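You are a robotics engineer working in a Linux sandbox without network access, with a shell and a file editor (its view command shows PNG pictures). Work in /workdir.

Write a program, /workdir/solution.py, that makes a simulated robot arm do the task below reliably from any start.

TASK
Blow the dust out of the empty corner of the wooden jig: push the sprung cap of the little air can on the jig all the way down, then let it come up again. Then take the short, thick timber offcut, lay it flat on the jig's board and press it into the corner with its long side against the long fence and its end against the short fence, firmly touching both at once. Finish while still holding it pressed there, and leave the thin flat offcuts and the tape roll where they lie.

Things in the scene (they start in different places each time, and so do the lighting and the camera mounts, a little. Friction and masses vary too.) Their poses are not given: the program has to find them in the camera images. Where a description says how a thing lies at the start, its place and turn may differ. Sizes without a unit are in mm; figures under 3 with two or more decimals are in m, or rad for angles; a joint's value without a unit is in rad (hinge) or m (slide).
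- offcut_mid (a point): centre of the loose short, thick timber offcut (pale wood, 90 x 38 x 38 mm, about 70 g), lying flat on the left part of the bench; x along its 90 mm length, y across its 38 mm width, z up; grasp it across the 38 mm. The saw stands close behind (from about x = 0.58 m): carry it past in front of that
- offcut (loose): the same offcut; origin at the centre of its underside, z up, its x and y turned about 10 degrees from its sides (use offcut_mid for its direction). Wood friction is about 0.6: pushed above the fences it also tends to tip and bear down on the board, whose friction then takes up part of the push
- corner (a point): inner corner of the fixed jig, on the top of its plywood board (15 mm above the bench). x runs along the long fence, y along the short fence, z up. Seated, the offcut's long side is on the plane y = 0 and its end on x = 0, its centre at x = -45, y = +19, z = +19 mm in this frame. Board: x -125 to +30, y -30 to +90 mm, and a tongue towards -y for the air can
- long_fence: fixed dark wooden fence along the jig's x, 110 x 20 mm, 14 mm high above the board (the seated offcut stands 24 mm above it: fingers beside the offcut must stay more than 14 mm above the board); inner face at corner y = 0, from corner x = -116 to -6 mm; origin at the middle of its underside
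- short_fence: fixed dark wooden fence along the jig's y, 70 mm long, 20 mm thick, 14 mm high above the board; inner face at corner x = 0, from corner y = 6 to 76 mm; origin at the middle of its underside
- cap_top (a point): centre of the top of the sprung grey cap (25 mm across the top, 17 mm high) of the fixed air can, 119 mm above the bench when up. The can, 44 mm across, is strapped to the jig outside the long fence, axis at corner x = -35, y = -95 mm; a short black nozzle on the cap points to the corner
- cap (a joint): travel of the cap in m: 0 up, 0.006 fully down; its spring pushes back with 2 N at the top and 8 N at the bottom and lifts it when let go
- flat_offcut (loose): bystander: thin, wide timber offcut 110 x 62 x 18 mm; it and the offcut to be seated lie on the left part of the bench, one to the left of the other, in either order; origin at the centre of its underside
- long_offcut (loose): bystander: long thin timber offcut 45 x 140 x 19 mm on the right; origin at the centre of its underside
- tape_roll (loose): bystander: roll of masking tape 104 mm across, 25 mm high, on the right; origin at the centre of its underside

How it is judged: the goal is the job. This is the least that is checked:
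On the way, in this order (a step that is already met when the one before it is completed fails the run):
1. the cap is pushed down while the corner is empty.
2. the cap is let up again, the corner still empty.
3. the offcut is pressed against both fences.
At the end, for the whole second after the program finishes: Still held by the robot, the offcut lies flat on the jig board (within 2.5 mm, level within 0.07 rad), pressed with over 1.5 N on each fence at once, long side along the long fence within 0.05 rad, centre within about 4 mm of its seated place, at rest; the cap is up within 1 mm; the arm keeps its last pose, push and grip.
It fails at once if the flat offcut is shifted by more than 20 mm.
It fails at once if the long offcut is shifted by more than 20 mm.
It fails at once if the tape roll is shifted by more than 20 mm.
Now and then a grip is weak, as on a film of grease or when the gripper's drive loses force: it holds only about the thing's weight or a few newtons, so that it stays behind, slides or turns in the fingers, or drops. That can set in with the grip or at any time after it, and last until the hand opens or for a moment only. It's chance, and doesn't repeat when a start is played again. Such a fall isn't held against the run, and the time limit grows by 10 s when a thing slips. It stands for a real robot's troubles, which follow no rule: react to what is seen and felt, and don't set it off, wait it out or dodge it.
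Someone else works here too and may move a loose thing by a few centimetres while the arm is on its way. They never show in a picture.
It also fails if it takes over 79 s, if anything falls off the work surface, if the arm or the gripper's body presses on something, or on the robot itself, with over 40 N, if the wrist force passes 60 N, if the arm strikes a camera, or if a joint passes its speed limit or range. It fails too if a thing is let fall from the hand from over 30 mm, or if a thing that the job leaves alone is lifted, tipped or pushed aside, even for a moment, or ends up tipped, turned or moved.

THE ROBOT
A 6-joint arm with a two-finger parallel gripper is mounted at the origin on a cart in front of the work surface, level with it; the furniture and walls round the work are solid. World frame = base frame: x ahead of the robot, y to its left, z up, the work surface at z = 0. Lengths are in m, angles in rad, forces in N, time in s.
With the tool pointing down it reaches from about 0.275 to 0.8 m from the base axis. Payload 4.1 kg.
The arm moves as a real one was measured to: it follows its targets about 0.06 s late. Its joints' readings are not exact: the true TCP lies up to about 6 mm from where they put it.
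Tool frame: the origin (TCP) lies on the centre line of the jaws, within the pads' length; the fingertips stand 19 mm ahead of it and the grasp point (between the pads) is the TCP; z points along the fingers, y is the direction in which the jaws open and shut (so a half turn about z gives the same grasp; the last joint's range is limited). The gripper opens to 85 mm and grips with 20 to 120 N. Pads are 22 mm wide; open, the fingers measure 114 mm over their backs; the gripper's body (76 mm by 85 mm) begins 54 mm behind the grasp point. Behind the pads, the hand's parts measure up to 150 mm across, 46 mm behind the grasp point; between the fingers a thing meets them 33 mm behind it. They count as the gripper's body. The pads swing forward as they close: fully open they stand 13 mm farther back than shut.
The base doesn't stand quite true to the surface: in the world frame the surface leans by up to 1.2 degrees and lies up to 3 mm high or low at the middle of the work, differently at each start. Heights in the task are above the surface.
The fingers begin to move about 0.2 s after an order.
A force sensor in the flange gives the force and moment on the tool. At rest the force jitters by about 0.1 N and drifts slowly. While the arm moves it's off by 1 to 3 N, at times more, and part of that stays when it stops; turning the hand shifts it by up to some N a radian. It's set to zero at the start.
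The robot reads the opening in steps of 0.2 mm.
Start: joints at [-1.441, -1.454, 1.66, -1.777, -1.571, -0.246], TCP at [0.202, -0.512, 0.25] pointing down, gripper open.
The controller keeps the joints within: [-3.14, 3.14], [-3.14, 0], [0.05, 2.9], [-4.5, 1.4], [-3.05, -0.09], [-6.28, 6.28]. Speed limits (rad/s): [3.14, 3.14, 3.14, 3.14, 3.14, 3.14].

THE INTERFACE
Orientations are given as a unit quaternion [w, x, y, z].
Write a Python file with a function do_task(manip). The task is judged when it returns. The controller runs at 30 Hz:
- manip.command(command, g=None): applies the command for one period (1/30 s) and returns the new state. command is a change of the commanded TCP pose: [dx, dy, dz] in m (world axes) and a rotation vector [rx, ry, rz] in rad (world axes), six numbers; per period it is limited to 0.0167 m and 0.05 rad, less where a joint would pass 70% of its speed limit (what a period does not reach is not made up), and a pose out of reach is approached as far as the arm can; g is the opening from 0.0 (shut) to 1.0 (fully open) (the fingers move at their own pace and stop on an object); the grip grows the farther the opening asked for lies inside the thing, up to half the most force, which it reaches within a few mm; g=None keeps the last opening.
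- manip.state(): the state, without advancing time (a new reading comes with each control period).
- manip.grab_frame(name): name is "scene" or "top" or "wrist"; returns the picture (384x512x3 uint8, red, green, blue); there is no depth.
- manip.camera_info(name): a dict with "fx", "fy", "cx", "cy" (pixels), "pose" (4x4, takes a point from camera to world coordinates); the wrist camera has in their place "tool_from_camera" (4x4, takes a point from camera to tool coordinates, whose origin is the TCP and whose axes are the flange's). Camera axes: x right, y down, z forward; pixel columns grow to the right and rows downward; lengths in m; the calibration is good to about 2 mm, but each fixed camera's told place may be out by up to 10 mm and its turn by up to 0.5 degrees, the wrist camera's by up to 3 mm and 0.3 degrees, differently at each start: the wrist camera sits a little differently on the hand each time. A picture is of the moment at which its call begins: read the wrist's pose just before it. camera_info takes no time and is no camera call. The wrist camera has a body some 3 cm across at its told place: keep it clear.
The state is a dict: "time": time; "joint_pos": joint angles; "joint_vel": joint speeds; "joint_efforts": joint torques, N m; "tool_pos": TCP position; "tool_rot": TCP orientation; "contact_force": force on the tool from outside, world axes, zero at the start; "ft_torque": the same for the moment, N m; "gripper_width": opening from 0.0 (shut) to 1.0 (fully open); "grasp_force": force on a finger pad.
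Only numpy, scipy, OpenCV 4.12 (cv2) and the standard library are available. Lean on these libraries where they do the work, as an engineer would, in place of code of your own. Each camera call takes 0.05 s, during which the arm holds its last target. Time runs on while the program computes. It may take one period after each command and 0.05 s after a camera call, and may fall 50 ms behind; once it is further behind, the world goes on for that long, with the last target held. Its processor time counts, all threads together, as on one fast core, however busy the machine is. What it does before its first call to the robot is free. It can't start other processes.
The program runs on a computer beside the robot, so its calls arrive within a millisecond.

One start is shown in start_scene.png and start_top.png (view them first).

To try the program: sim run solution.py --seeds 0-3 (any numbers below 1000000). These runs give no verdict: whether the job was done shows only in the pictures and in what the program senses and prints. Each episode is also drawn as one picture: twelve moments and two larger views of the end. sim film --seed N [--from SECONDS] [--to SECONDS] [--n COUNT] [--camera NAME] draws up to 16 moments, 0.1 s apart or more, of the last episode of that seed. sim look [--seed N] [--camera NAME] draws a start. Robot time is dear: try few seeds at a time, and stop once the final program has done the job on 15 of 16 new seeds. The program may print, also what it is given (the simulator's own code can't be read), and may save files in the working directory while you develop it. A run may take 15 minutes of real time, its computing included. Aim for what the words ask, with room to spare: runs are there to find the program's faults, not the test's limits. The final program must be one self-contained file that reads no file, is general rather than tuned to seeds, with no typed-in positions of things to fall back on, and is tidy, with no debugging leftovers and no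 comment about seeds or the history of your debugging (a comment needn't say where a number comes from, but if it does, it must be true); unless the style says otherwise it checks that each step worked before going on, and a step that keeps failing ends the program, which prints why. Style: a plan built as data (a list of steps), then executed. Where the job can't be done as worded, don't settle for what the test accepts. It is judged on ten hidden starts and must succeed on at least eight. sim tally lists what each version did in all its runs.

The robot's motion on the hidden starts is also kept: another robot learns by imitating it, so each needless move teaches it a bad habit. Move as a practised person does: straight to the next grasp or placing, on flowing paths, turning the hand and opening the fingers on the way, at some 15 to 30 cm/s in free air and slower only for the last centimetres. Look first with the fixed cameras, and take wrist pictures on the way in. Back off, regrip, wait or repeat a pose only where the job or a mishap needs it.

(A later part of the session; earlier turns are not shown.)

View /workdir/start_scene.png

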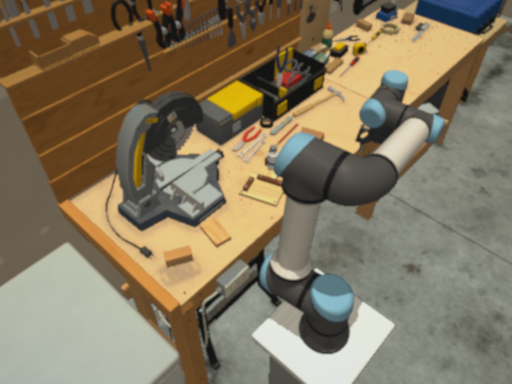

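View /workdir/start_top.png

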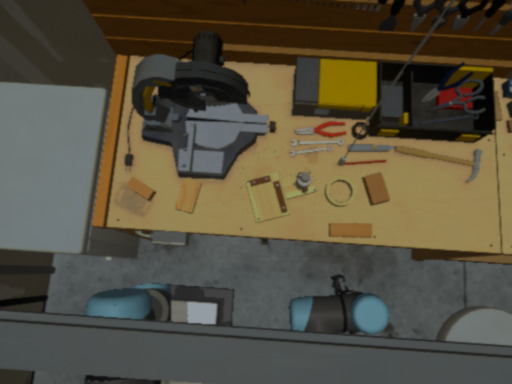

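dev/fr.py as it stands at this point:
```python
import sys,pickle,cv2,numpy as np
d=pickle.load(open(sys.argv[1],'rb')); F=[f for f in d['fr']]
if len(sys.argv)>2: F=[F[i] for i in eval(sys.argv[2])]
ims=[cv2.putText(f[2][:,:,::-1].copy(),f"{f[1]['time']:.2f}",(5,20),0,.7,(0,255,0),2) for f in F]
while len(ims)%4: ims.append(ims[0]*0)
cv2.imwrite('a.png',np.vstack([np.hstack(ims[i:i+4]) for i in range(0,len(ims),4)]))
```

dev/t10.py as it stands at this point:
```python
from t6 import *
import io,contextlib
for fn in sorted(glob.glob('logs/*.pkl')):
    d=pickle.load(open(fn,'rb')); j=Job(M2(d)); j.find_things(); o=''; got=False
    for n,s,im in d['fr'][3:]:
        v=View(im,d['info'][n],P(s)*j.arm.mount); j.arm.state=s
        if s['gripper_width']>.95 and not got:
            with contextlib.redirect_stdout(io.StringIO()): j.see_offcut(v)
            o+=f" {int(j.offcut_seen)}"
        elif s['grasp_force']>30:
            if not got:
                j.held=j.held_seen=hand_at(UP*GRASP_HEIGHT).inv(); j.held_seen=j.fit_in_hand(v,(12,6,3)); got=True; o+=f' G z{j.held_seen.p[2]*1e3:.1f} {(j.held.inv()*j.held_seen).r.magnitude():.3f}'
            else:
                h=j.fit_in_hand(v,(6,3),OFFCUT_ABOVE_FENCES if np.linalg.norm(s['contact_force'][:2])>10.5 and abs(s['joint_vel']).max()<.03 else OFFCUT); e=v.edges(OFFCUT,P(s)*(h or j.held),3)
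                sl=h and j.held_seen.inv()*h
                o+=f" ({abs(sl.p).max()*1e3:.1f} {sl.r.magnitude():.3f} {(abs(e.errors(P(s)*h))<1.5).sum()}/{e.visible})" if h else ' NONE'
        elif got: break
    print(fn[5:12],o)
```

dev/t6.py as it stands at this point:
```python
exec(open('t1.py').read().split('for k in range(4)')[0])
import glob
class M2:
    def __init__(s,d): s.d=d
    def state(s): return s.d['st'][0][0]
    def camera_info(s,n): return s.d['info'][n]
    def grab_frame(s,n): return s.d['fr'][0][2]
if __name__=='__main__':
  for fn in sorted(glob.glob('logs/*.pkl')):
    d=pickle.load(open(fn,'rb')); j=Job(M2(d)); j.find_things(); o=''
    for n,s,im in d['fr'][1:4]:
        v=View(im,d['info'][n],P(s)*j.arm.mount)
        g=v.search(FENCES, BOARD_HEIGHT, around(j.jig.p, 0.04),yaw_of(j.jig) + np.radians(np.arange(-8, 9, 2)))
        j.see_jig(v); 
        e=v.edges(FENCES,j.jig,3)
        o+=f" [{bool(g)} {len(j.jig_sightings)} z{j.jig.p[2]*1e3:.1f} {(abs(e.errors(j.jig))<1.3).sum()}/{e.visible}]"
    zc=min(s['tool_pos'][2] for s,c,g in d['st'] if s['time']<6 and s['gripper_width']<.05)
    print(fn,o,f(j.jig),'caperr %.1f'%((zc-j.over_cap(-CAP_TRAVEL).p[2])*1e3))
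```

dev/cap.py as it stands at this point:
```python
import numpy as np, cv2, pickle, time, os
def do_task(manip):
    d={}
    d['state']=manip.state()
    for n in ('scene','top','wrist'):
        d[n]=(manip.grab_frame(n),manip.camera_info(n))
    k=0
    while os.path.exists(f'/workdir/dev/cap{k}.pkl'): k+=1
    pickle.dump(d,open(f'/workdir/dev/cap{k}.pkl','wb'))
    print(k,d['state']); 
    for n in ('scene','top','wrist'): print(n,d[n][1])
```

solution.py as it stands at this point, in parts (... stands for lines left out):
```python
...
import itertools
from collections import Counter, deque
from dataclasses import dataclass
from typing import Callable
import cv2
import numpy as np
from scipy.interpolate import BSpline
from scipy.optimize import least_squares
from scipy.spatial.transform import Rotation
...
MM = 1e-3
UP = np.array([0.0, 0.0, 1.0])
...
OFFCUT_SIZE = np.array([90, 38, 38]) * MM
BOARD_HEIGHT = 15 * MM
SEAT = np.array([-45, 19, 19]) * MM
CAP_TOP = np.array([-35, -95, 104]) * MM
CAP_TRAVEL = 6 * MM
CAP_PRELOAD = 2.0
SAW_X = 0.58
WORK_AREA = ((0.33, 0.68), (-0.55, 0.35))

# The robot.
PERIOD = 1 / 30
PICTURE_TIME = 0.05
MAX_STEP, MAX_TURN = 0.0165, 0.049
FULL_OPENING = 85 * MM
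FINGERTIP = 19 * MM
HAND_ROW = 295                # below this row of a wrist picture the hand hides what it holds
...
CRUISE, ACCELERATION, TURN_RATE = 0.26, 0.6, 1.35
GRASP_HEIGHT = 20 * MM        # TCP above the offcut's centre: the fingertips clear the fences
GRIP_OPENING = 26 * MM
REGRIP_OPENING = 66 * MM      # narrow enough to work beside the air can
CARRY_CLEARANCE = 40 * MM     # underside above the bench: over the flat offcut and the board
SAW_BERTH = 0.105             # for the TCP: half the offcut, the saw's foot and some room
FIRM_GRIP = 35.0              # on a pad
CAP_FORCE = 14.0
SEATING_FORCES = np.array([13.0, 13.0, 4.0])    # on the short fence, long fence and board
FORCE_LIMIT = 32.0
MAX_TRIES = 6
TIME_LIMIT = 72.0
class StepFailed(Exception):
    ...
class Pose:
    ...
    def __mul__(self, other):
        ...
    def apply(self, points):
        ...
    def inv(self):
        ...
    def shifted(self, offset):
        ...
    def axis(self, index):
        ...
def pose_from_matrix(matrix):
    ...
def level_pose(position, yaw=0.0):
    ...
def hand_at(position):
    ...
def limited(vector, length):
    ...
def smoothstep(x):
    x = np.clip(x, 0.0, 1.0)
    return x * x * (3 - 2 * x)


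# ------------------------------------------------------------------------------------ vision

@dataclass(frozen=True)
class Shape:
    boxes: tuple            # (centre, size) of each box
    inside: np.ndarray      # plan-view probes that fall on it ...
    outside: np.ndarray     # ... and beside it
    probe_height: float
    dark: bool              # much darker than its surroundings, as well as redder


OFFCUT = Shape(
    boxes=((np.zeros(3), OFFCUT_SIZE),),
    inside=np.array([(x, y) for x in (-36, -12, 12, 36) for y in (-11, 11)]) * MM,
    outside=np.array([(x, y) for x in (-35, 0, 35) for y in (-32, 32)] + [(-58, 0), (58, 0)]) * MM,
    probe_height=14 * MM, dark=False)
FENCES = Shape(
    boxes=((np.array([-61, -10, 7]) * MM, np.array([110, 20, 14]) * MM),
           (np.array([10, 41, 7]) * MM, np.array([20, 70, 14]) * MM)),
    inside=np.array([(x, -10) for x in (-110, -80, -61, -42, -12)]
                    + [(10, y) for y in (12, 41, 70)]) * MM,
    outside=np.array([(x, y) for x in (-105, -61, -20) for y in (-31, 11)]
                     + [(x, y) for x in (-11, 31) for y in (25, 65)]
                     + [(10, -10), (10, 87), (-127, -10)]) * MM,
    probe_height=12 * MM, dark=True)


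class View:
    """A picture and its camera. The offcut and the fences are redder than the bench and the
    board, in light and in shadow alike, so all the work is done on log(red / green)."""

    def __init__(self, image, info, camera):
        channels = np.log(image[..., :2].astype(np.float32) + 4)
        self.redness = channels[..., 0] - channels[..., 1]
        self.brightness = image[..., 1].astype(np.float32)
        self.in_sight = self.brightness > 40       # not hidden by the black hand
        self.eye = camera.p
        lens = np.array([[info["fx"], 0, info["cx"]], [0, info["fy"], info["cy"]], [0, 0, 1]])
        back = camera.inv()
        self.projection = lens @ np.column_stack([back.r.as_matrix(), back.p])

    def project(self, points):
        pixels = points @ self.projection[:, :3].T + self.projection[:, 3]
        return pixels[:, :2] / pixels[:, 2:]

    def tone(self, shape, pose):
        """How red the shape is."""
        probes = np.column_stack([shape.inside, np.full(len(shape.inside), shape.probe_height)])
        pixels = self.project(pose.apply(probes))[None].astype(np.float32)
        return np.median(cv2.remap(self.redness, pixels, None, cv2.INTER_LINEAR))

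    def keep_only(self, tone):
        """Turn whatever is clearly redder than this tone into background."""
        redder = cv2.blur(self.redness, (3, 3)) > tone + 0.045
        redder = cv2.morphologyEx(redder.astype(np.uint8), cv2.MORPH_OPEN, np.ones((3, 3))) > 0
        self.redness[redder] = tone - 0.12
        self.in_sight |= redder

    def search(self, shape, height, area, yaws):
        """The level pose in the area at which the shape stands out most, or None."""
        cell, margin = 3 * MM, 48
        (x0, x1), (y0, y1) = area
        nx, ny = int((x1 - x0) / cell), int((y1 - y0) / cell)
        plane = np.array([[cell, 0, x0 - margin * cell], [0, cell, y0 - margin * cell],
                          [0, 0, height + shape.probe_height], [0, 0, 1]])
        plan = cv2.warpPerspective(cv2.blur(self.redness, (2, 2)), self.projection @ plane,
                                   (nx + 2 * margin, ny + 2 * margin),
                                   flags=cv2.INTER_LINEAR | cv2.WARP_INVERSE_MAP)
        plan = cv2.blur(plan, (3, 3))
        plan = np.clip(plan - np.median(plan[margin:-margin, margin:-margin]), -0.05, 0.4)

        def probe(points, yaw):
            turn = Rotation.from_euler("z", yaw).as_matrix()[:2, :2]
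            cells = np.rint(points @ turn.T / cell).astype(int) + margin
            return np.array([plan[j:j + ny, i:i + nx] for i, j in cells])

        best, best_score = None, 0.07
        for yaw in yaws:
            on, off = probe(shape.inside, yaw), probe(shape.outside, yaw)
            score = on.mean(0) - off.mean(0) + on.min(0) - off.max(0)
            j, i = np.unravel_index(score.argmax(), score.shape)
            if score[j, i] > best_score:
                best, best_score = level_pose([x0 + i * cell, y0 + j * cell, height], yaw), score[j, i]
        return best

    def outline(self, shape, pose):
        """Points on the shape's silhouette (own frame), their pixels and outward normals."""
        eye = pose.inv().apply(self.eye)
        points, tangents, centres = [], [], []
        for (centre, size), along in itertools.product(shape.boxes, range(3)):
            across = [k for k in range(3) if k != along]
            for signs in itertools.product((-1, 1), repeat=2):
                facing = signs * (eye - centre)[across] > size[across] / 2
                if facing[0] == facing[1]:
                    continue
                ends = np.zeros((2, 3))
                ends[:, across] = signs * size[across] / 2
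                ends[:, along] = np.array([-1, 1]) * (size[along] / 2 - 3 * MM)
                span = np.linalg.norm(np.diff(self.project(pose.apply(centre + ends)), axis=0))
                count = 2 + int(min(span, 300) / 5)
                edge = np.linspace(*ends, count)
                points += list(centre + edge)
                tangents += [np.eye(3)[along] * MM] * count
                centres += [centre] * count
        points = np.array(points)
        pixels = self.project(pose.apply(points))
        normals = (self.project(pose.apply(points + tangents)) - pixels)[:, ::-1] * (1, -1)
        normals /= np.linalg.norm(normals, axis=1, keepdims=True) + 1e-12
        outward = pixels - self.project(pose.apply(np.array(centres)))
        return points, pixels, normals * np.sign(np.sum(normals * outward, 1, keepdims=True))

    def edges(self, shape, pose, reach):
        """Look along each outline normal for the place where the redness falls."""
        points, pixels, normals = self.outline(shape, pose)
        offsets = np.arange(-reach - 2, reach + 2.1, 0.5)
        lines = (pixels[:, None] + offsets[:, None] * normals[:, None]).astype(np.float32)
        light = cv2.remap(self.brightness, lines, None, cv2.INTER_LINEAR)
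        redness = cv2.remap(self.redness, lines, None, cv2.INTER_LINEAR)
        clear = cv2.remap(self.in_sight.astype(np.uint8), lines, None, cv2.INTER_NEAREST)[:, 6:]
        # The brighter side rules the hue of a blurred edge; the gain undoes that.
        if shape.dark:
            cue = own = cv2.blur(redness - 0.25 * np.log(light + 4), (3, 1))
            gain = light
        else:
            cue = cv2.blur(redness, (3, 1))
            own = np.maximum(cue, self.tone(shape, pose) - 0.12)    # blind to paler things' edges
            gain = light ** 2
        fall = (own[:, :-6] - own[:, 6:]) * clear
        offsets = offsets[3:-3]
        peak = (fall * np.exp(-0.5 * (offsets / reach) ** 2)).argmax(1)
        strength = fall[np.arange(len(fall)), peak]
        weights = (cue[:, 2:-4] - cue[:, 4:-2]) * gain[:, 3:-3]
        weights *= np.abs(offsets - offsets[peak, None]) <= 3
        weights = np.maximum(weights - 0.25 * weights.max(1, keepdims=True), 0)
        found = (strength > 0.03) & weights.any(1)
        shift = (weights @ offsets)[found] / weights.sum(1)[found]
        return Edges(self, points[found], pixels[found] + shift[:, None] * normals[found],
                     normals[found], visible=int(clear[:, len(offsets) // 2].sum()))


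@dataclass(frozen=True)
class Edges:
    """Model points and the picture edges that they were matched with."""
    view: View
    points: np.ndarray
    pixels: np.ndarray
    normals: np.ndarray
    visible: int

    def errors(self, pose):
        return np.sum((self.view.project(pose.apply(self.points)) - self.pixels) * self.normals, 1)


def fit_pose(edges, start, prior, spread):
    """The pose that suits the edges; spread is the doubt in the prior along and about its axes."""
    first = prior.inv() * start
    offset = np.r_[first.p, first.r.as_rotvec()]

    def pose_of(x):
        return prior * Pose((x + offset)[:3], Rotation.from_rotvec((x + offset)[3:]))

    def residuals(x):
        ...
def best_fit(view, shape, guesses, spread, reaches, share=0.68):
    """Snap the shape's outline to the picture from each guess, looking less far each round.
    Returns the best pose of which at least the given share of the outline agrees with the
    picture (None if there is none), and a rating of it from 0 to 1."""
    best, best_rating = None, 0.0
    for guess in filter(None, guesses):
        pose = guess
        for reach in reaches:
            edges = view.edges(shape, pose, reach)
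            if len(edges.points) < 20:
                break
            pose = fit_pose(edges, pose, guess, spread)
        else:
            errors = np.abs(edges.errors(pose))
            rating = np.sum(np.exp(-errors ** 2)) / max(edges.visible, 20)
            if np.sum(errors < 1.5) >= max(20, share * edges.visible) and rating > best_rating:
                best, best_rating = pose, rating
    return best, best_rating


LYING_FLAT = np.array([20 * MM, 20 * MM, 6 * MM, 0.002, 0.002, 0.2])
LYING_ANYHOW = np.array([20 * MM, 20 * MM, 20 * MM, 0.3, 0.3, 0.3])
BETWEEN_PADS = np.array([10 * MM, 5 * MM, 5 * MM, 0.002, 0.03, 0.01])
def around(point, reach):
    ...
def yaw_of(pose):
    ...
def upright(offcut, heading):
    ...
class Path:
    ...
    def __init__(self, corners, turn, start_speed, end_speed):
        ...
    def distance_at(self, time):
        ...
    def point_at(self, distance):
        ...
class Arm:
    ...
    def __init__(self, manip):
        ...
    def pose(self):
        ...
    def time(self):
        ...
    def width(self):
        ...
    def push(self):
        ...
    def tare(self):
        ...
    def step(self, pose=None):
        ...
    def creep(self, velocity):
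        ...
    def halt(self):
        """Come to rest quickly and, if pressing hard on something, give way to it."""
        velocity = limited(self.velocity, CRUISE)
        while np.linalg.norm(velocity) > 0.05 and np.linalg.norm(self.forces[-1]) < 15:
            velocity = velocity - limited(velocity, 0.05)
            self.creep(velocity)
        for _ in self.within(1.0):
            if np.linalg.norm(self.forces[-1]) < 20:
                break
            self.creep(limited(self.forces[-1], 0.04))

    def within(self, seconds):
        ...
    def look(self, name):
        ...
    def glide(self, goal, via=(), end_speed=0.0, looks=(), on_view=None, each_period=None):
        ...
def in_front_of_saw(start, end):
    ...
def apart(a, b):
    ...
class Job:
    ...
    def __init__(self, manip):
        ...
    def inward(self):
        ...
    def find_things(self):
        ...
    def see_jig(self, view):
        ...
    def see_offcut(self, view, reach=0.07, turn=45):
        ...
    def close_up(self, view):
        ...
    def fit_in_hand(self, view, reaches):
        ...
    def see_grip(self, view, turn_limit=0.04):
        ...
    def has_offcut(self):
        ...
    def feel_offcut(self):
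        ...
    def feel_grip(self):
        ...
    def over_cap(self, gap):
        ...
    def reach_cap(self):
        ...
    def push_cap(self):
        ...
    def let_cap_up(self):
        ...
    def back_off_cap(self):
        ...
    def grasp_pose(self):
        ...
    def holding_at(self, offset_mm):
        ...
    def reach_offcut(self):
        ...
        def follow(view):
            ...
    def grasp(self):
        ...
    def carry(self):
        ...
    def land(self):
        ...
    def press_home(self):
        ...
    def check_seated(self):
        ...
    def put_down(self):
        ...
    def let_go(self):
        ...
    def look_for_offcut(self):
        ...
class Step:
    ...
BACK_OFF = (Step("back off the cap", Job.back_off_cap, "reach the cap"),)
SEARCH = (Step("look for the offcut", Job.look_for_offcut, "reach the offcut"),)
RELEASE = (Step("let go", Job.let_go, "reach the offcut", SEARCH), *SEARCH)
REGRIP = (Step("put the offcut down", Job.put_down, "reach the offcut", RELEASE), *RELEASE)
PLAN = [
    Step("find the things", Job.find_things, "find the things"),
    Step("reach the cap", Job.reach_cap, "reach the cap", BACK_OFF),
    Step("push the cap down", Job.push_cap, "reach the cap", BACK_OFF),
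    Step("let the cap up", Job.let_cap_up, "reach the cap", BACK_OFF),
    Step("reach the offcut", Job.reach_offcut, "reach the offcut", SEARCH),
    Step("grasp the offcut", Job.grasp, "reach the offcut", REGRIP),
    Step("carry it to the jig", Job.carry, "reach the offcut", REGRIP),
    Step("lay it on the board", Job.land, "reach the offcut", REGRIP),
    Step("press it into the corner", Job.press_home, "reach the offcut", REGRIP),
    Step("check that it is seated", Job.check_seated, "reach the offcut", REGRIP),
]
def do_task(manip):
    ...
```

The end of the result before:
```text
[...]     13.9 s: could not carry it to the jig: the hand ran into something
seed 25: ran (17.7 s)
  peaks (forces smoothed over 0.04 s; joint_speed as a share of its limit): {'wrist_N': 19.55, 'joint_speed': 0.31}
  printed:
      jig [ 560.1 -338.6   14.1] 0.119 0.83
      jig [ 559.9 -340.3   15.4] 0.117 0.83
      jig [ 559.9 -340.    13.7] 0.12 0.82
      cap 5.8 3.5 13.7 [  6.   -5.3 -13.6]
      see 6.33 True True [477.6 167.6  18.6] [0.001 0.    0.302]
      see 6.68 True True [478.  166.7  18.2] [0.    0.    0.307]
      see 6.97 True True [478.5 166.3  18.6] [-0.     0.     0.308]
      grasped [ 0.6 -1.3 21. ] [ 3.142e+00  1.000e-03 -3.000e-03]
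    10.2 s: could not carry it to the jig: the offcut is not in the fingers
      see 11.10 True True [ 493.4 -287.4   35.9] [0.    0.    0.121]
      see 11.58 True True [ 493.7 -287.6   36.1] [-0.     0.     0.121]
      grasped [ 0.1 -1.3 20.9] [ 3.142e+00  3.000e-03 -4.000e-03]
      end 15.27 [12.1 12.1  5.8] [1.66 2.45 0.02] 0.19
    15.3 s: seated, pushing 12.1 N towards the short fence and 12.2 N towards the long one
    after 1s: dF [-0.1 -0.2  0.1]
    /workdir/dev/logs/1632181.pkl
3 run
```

```bash
cd /workdir/dev; ls -t logs | head -4; ls -t ../pics | head -4; for f in $(ls -t logs | head -3); do case $f in 1631959*|1632181*) ;; *) echo $f; python3 fr.py logs/$f "[0,4,5,6,7,8,9,10]"; python3 -c "
import pickle,numpy as np
d=pickle.load(open('logs/$f','rb'))
for s,c,g in d['st']:
    if 6.8<s['time']<9.3: print(round(s['time'],2),np.round(s['tool_pos']*1e3),np.round(s['contact_force']),round(s['gripper_width']*85),round(s['grasp_force']))
";; esac; done
```

View /workdir/dev/a.png

```text
1632181.pkl
1631959.pkl
1631688.pkl
1627181.pkl
film_45_25.png
film_45_24.png
film_45_23.png
film_42_22.png
1631688.pkl
6.83 [422. 174. 157.] [ 1. -2. -1.] 85 0
6.87 [420. 183. 156.] [ 2. -7.  1.] 85 0
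6.95 [416. 200. 153.] [ 1. -9.  3.] 85 0
6.98 [416. 207. 151.] [-0. -1.  2.] 85 0
7.02 [415. 215. 148.] [-0. -0.  1.] 85 0
7.05 [415. 221. 145.] [ 1. -0.  1.] 85 0
7.08 [416. 227. 141.] [ 1. -1.  1.] 85 0
7.12 [416. 232. 136.] [ 0. -2.  1.] 85 0
7.15 [417. 236. 131.] [ 2. -3.  0.] 85 0
7.18 [417. 241. 126.] [ 2. -2.  1.] 85 0
7.22 [418. 245. 119.] [ 1. -4.  4.] 85 0
7.3 [417. 252. 105.] [ 0. -4.  4.] 85 0
7.33 [418. 254.  99.] [ 1. -1. -1.] 85 0
7.37 [418. 256.  93.] [ 0. -2. -1.] 85 0
7.4 [419. 257.  88.] [ 0. -2. -1.] 85 0
7.43 [420. 259.  83.] [ 0. -1.  0.] 85 0
7.47 [420. 260.  78.] [ 0. -2. -0.] 85 0
7.5 [421. 260.  74.] [ 0. -2.  2.] 85 0
7.58 [422. 261.  65.] [-1. -3.  2.] 85 0
7.62 [423. 262.  63.] [ 0. -2.  0.] 85 0
7.65 [424. 262.  60.] [-0. -2. -0.] 85 0
7.68 [426. 262.  58.] [ 0. -2. -1.] 85 0
7.72 [427. 263.  56.] [ 1. -2. -0.] 85 0
7.75 [429. 263.  55.] [ 0. -1. -1.] 85 0
7.78 [430. 263.  53.] [ 1. -1. -0.] 85 0
7.82 [431. 263.  52.] [ 0. -2.  0.] 85 0
7.85 [433. 264.  51.] [ 1. -2. -0.] 85 0
7.88 [434. 264.  50.] [ 1. -2.  0.] 85 0
7.92 [434. 264.  49.] [ 1. -2.  0.] 85 0
7.95 [435. 264.  48.] [ 1. -2.  1.] 85 0
7.98 [436. 264.  47.] [ 0. -2.  0.] 85 0
8.02 [436. 264.  45.] [ 1. -2.  1.] 85 0
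8.05 [437. 264.  44.] [ 1. -2.  1.] 85 0
8.08 [437. 264.  43.] [ 1. -2. -0.] 85 0
8.12 [437. 264.  42.] [ 1. -2. -0.] 85 0
8.15 [438. 264.  41.] [ 1. -2.  0.] 85 0
8.18 [438. 264.  40.] [ 1. -2.  0.] 85 0
8.22 [438. 265.  39.] [ 1. -2. -0.] 85 0
8.25 [438. 265.  39.] [ 0. -2.  0.] 85 0
8.28 [438. 265.  38.] [ 0. -2. -0.] 85 0
8.32 [439. 265.  38.] [ 1. -2. -0.] 85 0
8.35 [439. 265.  38.] [ 1. -2.  0.] 85 0
8.38 [439. 265.  38.] [ 1. -2. -0.] 85 0
8.42 [439. 265.  38.] [ 1. -2.  0.] 85 0
8.45 [439. 265.  38.] [ 1. -2.  0.] 85 0
8.48 [439. 265.  38.] [ 1. -2.  0.] 85 0
8.52 [439. 265.  38.] [ 0. -2.  0.] 85 0
8.55 [439. 265.  38.] [ 1. -2.  0.] 85 0
8.58 [439. 265.  38.] [ 1. -2.  0.] 82 0
8.62 [439. 265.  38.] [ 1. -2.  0.] 77 0
8.65 [439. 265.  38.] [ 1. -2.  0.] 73 0
8.68 [439. 265.  38.] [ 1. -2. -0.] 68 0
8.72 [439. 265.  38.] [ 1. -2.  0.] 64 0
8.75 [439. 265.  38.] [ 1. -2.  0.] 59 0
8.78 [439. 265.  38.] [ 1. -2.  0.] 54 0
8.82 [439. 265.  38.] [ 1. -2.  0.] 49 0
8.85 [439. 265.  38.] [ -4. -21.  20.] 44 10
8.88 [439. 263.  38.] [-25. -32.  59.] 39 55
8.92 [439. 263.  38.] [-11. -27.  23.] 39 58
9.0 [439. 263.  38.] [ -9. -25.  19.] 39 58
9.03 [439. 263.  38.] [ -0. -22.   2.] 39 60
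9.07 [439. 263.  39.] [ 14. -16. -27.] 38 63
9.1 [439. 263.  39.] [ 24.  -9. -49.] 38 67
9.13 [439. 263.  39.] [  1. -11.  -6.] 38 71
9.17 [439. 263.  38.] [-21. -16.  31.] 38 76
9.2 [439. 262.  38.] [-16. -14.  23.] 38 75
9.23 [439. 262.  39.] [ 11.  -2. -24.] 38 69
9.27 [439. 262.  39.] [ 25.   6. -43.] 38 67
```

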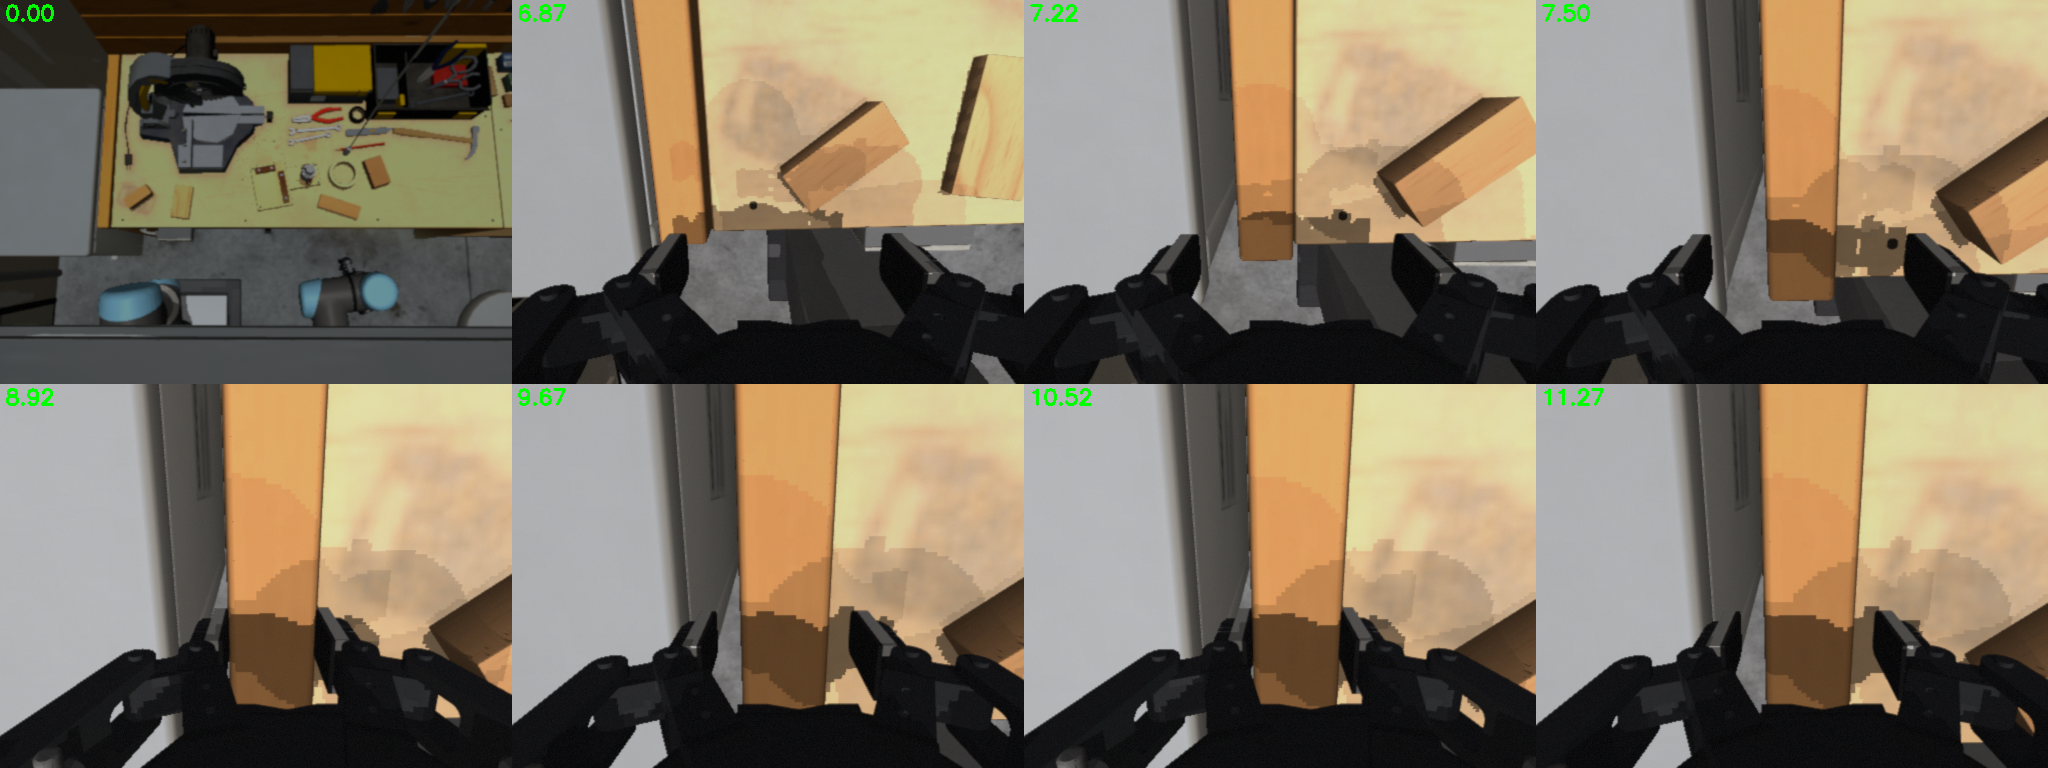

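```bash
cd /workdir; python3 - <<'E'
s=open('solution.py').read()
def rep(a,b):
    global s
    assert a in s,a
    s=s.replace(a,b)
rep("WORK_AREA = ((0.33, 0.68), (-0.55, 0.35))","WORK_AREA = np.array([[0.35, 0.68], [-0.55, 0.23]])     # x and y range, inside the bench's rail")
rep("        (x0, x1), (y0, y1) = area\n        nx, ny = int((x1 - x0) / cell), int((y1 - y0) / cell)","        (x0, x1), (y0, y1) = np.clip(area, WORK_AREA[:, :1], WORK_AREA[:, 1:])\n        nx, ny = 1 + int((x1 - x0) / cell), 1 + int((y1 - y0) / cell)")
rep("best, best_score = None, 0.07","best, best_score = None, 0.03")
rep("score = on.mean(0) - off.mean(0) + on.min(0) - off.max(0)","score = on.min(0) - off.max(0) + 0.4 * np.minimum(on.mean(0) - off.mean(0), 0.12)")
rep("        return best\n","        self.score = best_score  #DBG\n        return best\n")
# every side of the outline must be there
rep('''        return Edges(self, points[found], pixels[found] + shift[:, None] * normals[found],
                     normals[found], visible=int(clear[:, len(offsets) // 2].sum()))''','''        return Edges(self, points[found], pixels[found] + shift[:, None] * normals[found],
                     normals[found], expected=normals[clear[:, len(offsets) // 2] > 0])''')
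rep("    visible: int\n",'''    expected: np.ndarray    # normals of all the outline that is in sight
''')
rep('''- self.pixels) * self.normals, 1)
''','''- self.pixels) * self.normals, 1)

    def support(self, pose, share):
        """Do the edges bear the pose out: this share of its outline, and some of every side?"""
        agreeing = self.normals[np.abs(self.errors(pose)) < 1.5]
        angles = np.arange(8) * np.pi / 4
        ways = np.array([np.cos(angles), np.sin(angles)])
        seen, expected = (np.sum(normals @ ways > 0.75, 0) for normals in (agreeing, self.expected))
        return (len(agreeing) >= max(20, share * len(self.expected))
                and np.all((seen >= 0.25 * expected) | (expected < 7)))
''')
a=s.index("            errors = np.abs(edges.errors(pose))"); b=s.index("                best, best_rating = pose, rating")
s=s[:a]+'''            rating = np.sum(np.exp(-edges.errors(pose) ** 2)) / max(len(edges.expected), 20)
            if rating > best_rating and edges.support(pose, share):
'''+s[b:]
rep('''    Returns the best pose of which at least the given share of the outline agrees with the
    picture (None if there is none), and a rating of it from 0 to 1."""''','''    Returns the best pose that the picture supports (or None) and a rating of it from 0 to 1."""''')
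rep("self.creep(limited(self.forces[-1], 0.04))","self.creep(limited(self.forces[-1] * 0.3 * MM, 0.02))")
open('solution.py','w').write(s)
E
sed -i "s/for n in ('scene','top','wrist'):$/for n in ('top',):/; /print/d; s/k=0/k=int(time.time()*1000)%10**8/" dev/cap.py; sim run dev/cap.py --seeds 26-55 | grep -c " ran"; cd dev; sed -i 's/{e.visible}/{len(e.expected)}/' t10.py t6.py; cat > t12.py <<'E'
from t6 import *
class M3(M2):
    def __init__(s,st,im,info): s.st,s.im,s.info=st,im,info
    def state(s): return s.st
    def camera_info(s,n): return s.info if n=='top' else W
    def grab_frame(s,n): return s.im
W=pickle.load(open('cap0.pkl','rb'))['wrist'][1]
D=[(d['state'],*d['top']) for d in (pickle.load(open(f,'rb')) for f in sorted(glob.glob('cap*.pkl')))]
D+=[(d['st'][0][0],d['fr'][0][2],d['info']['top']) for d in (pickle.load(open(f,'rb')) for f in sorted(glob.glob('logs/*.pkl'))[-14:])]
out=[]; sc=[]
for x in D:
    j=Job(M3(*x)); j.find_things(); v=j.arm.look('top')
    v.search(FENCES, BOARD_HEIGHT, WORK_AREA, np.radians(np.arange(-60, 61, 4))); s1=v.score
    v.search(OFFCUT,.019,around(j.offcut.p,.02),np.radians(np.arange(0,180,7.5))); s2=v.score
    v2=j.arm.look('top'); c=v2.project(j.offcut.p[None]+[0,0,.01])[0].astype(int); m=np.zeros(v2.redness.shape,np.uint8)
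    cv2.fillConvexPoly(m,cv2.convexHull(v.outline(OFFCUT,j.offcut)[1].astype(np.int32)),1); m=cv2.dilate(m,np.ones((5,5)))>0; v2.redness[m]=np.median(v2.redness[170:220,130:330])
    v2.search(OFFCUT,.019,(WORK_AREA[0],(j.jig.p[1]+.09,.36)),np.radians(np.arange(0,180,7.5)))
    sc.append((s1,s2,v2.score,*j.offcut.p[:2],*j.jig.p[:2],yaw_of(j.jig)))
    I=cv2.resize(x[1][140:250,90:340,::-1],None,fx=1.5,fy=1.5)
    for sh,p in((OFFCUT,j.offcut),(FENCES,j.jig)):
        for q in v.outline(sh,p)[1]: cv2.circle(I,tuple(((q-(90,140)+.5)*1.5).astype(int)),0,(255,0,0),-1)
    out.append(I)
while len(out)%5: out.append(out[0]*0)
cv2.imwrite('a.png',np.vstack([np.hstack(out[i:i+5]) for i in range(0,len(out),5)]))
sc=np.array(sc); print(np.round(sc.min(0),3).tolist(),np.round(sc.max(0),3).tolist(),np.round(np.sort(sc[:,1]-sc[:,2])[:6],3).tolist())
E
python3 t12.py; python3 t10.py; python3 t6.py | grep -c True 2>&1 | tail -1
```

View /workdir/dev/a.png

```text
30
0
Traceback (most recent call last):
  File "/workdir/dev/t12.py", line 12, in <module>
    j=Job(M3(*x)); j.find_things(); v=j.arm.look('top')
                   ~~~~~~~~~~~~~^^
  File "/workdir/dev/../solution.py", line 508, in find_things
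    raise StepFailed("the jig is not to be seen")
solution.StepFailed: the jig is not to be seen
Traceback (most recent call last):
  File "/workdir/dev/t10.py", line 9, in <module>
    o+=f" {int(j.offcut_seen)}"
               ^^^^^^^^^^^^^
AttributeError: 'Job' object has no attribute 'offcut_seen'. Did you mean: 'offcut_tone'?
Traceback (most recent call last):
  File "/workdir/dev/t6.py", line 16, in <module>
    o+=f" [{bool(g)} {len(j.jig_sightings)} z{j.jig.p[2]*1e3:.1f} {(abs(e.errors(j.jig))<1.3).sum()}/{len(e.expected)}]"
                          ^^^^^^^^^^^^^^^
AttributeError: 'Job' object has no attribute 'jig_sightings'
```

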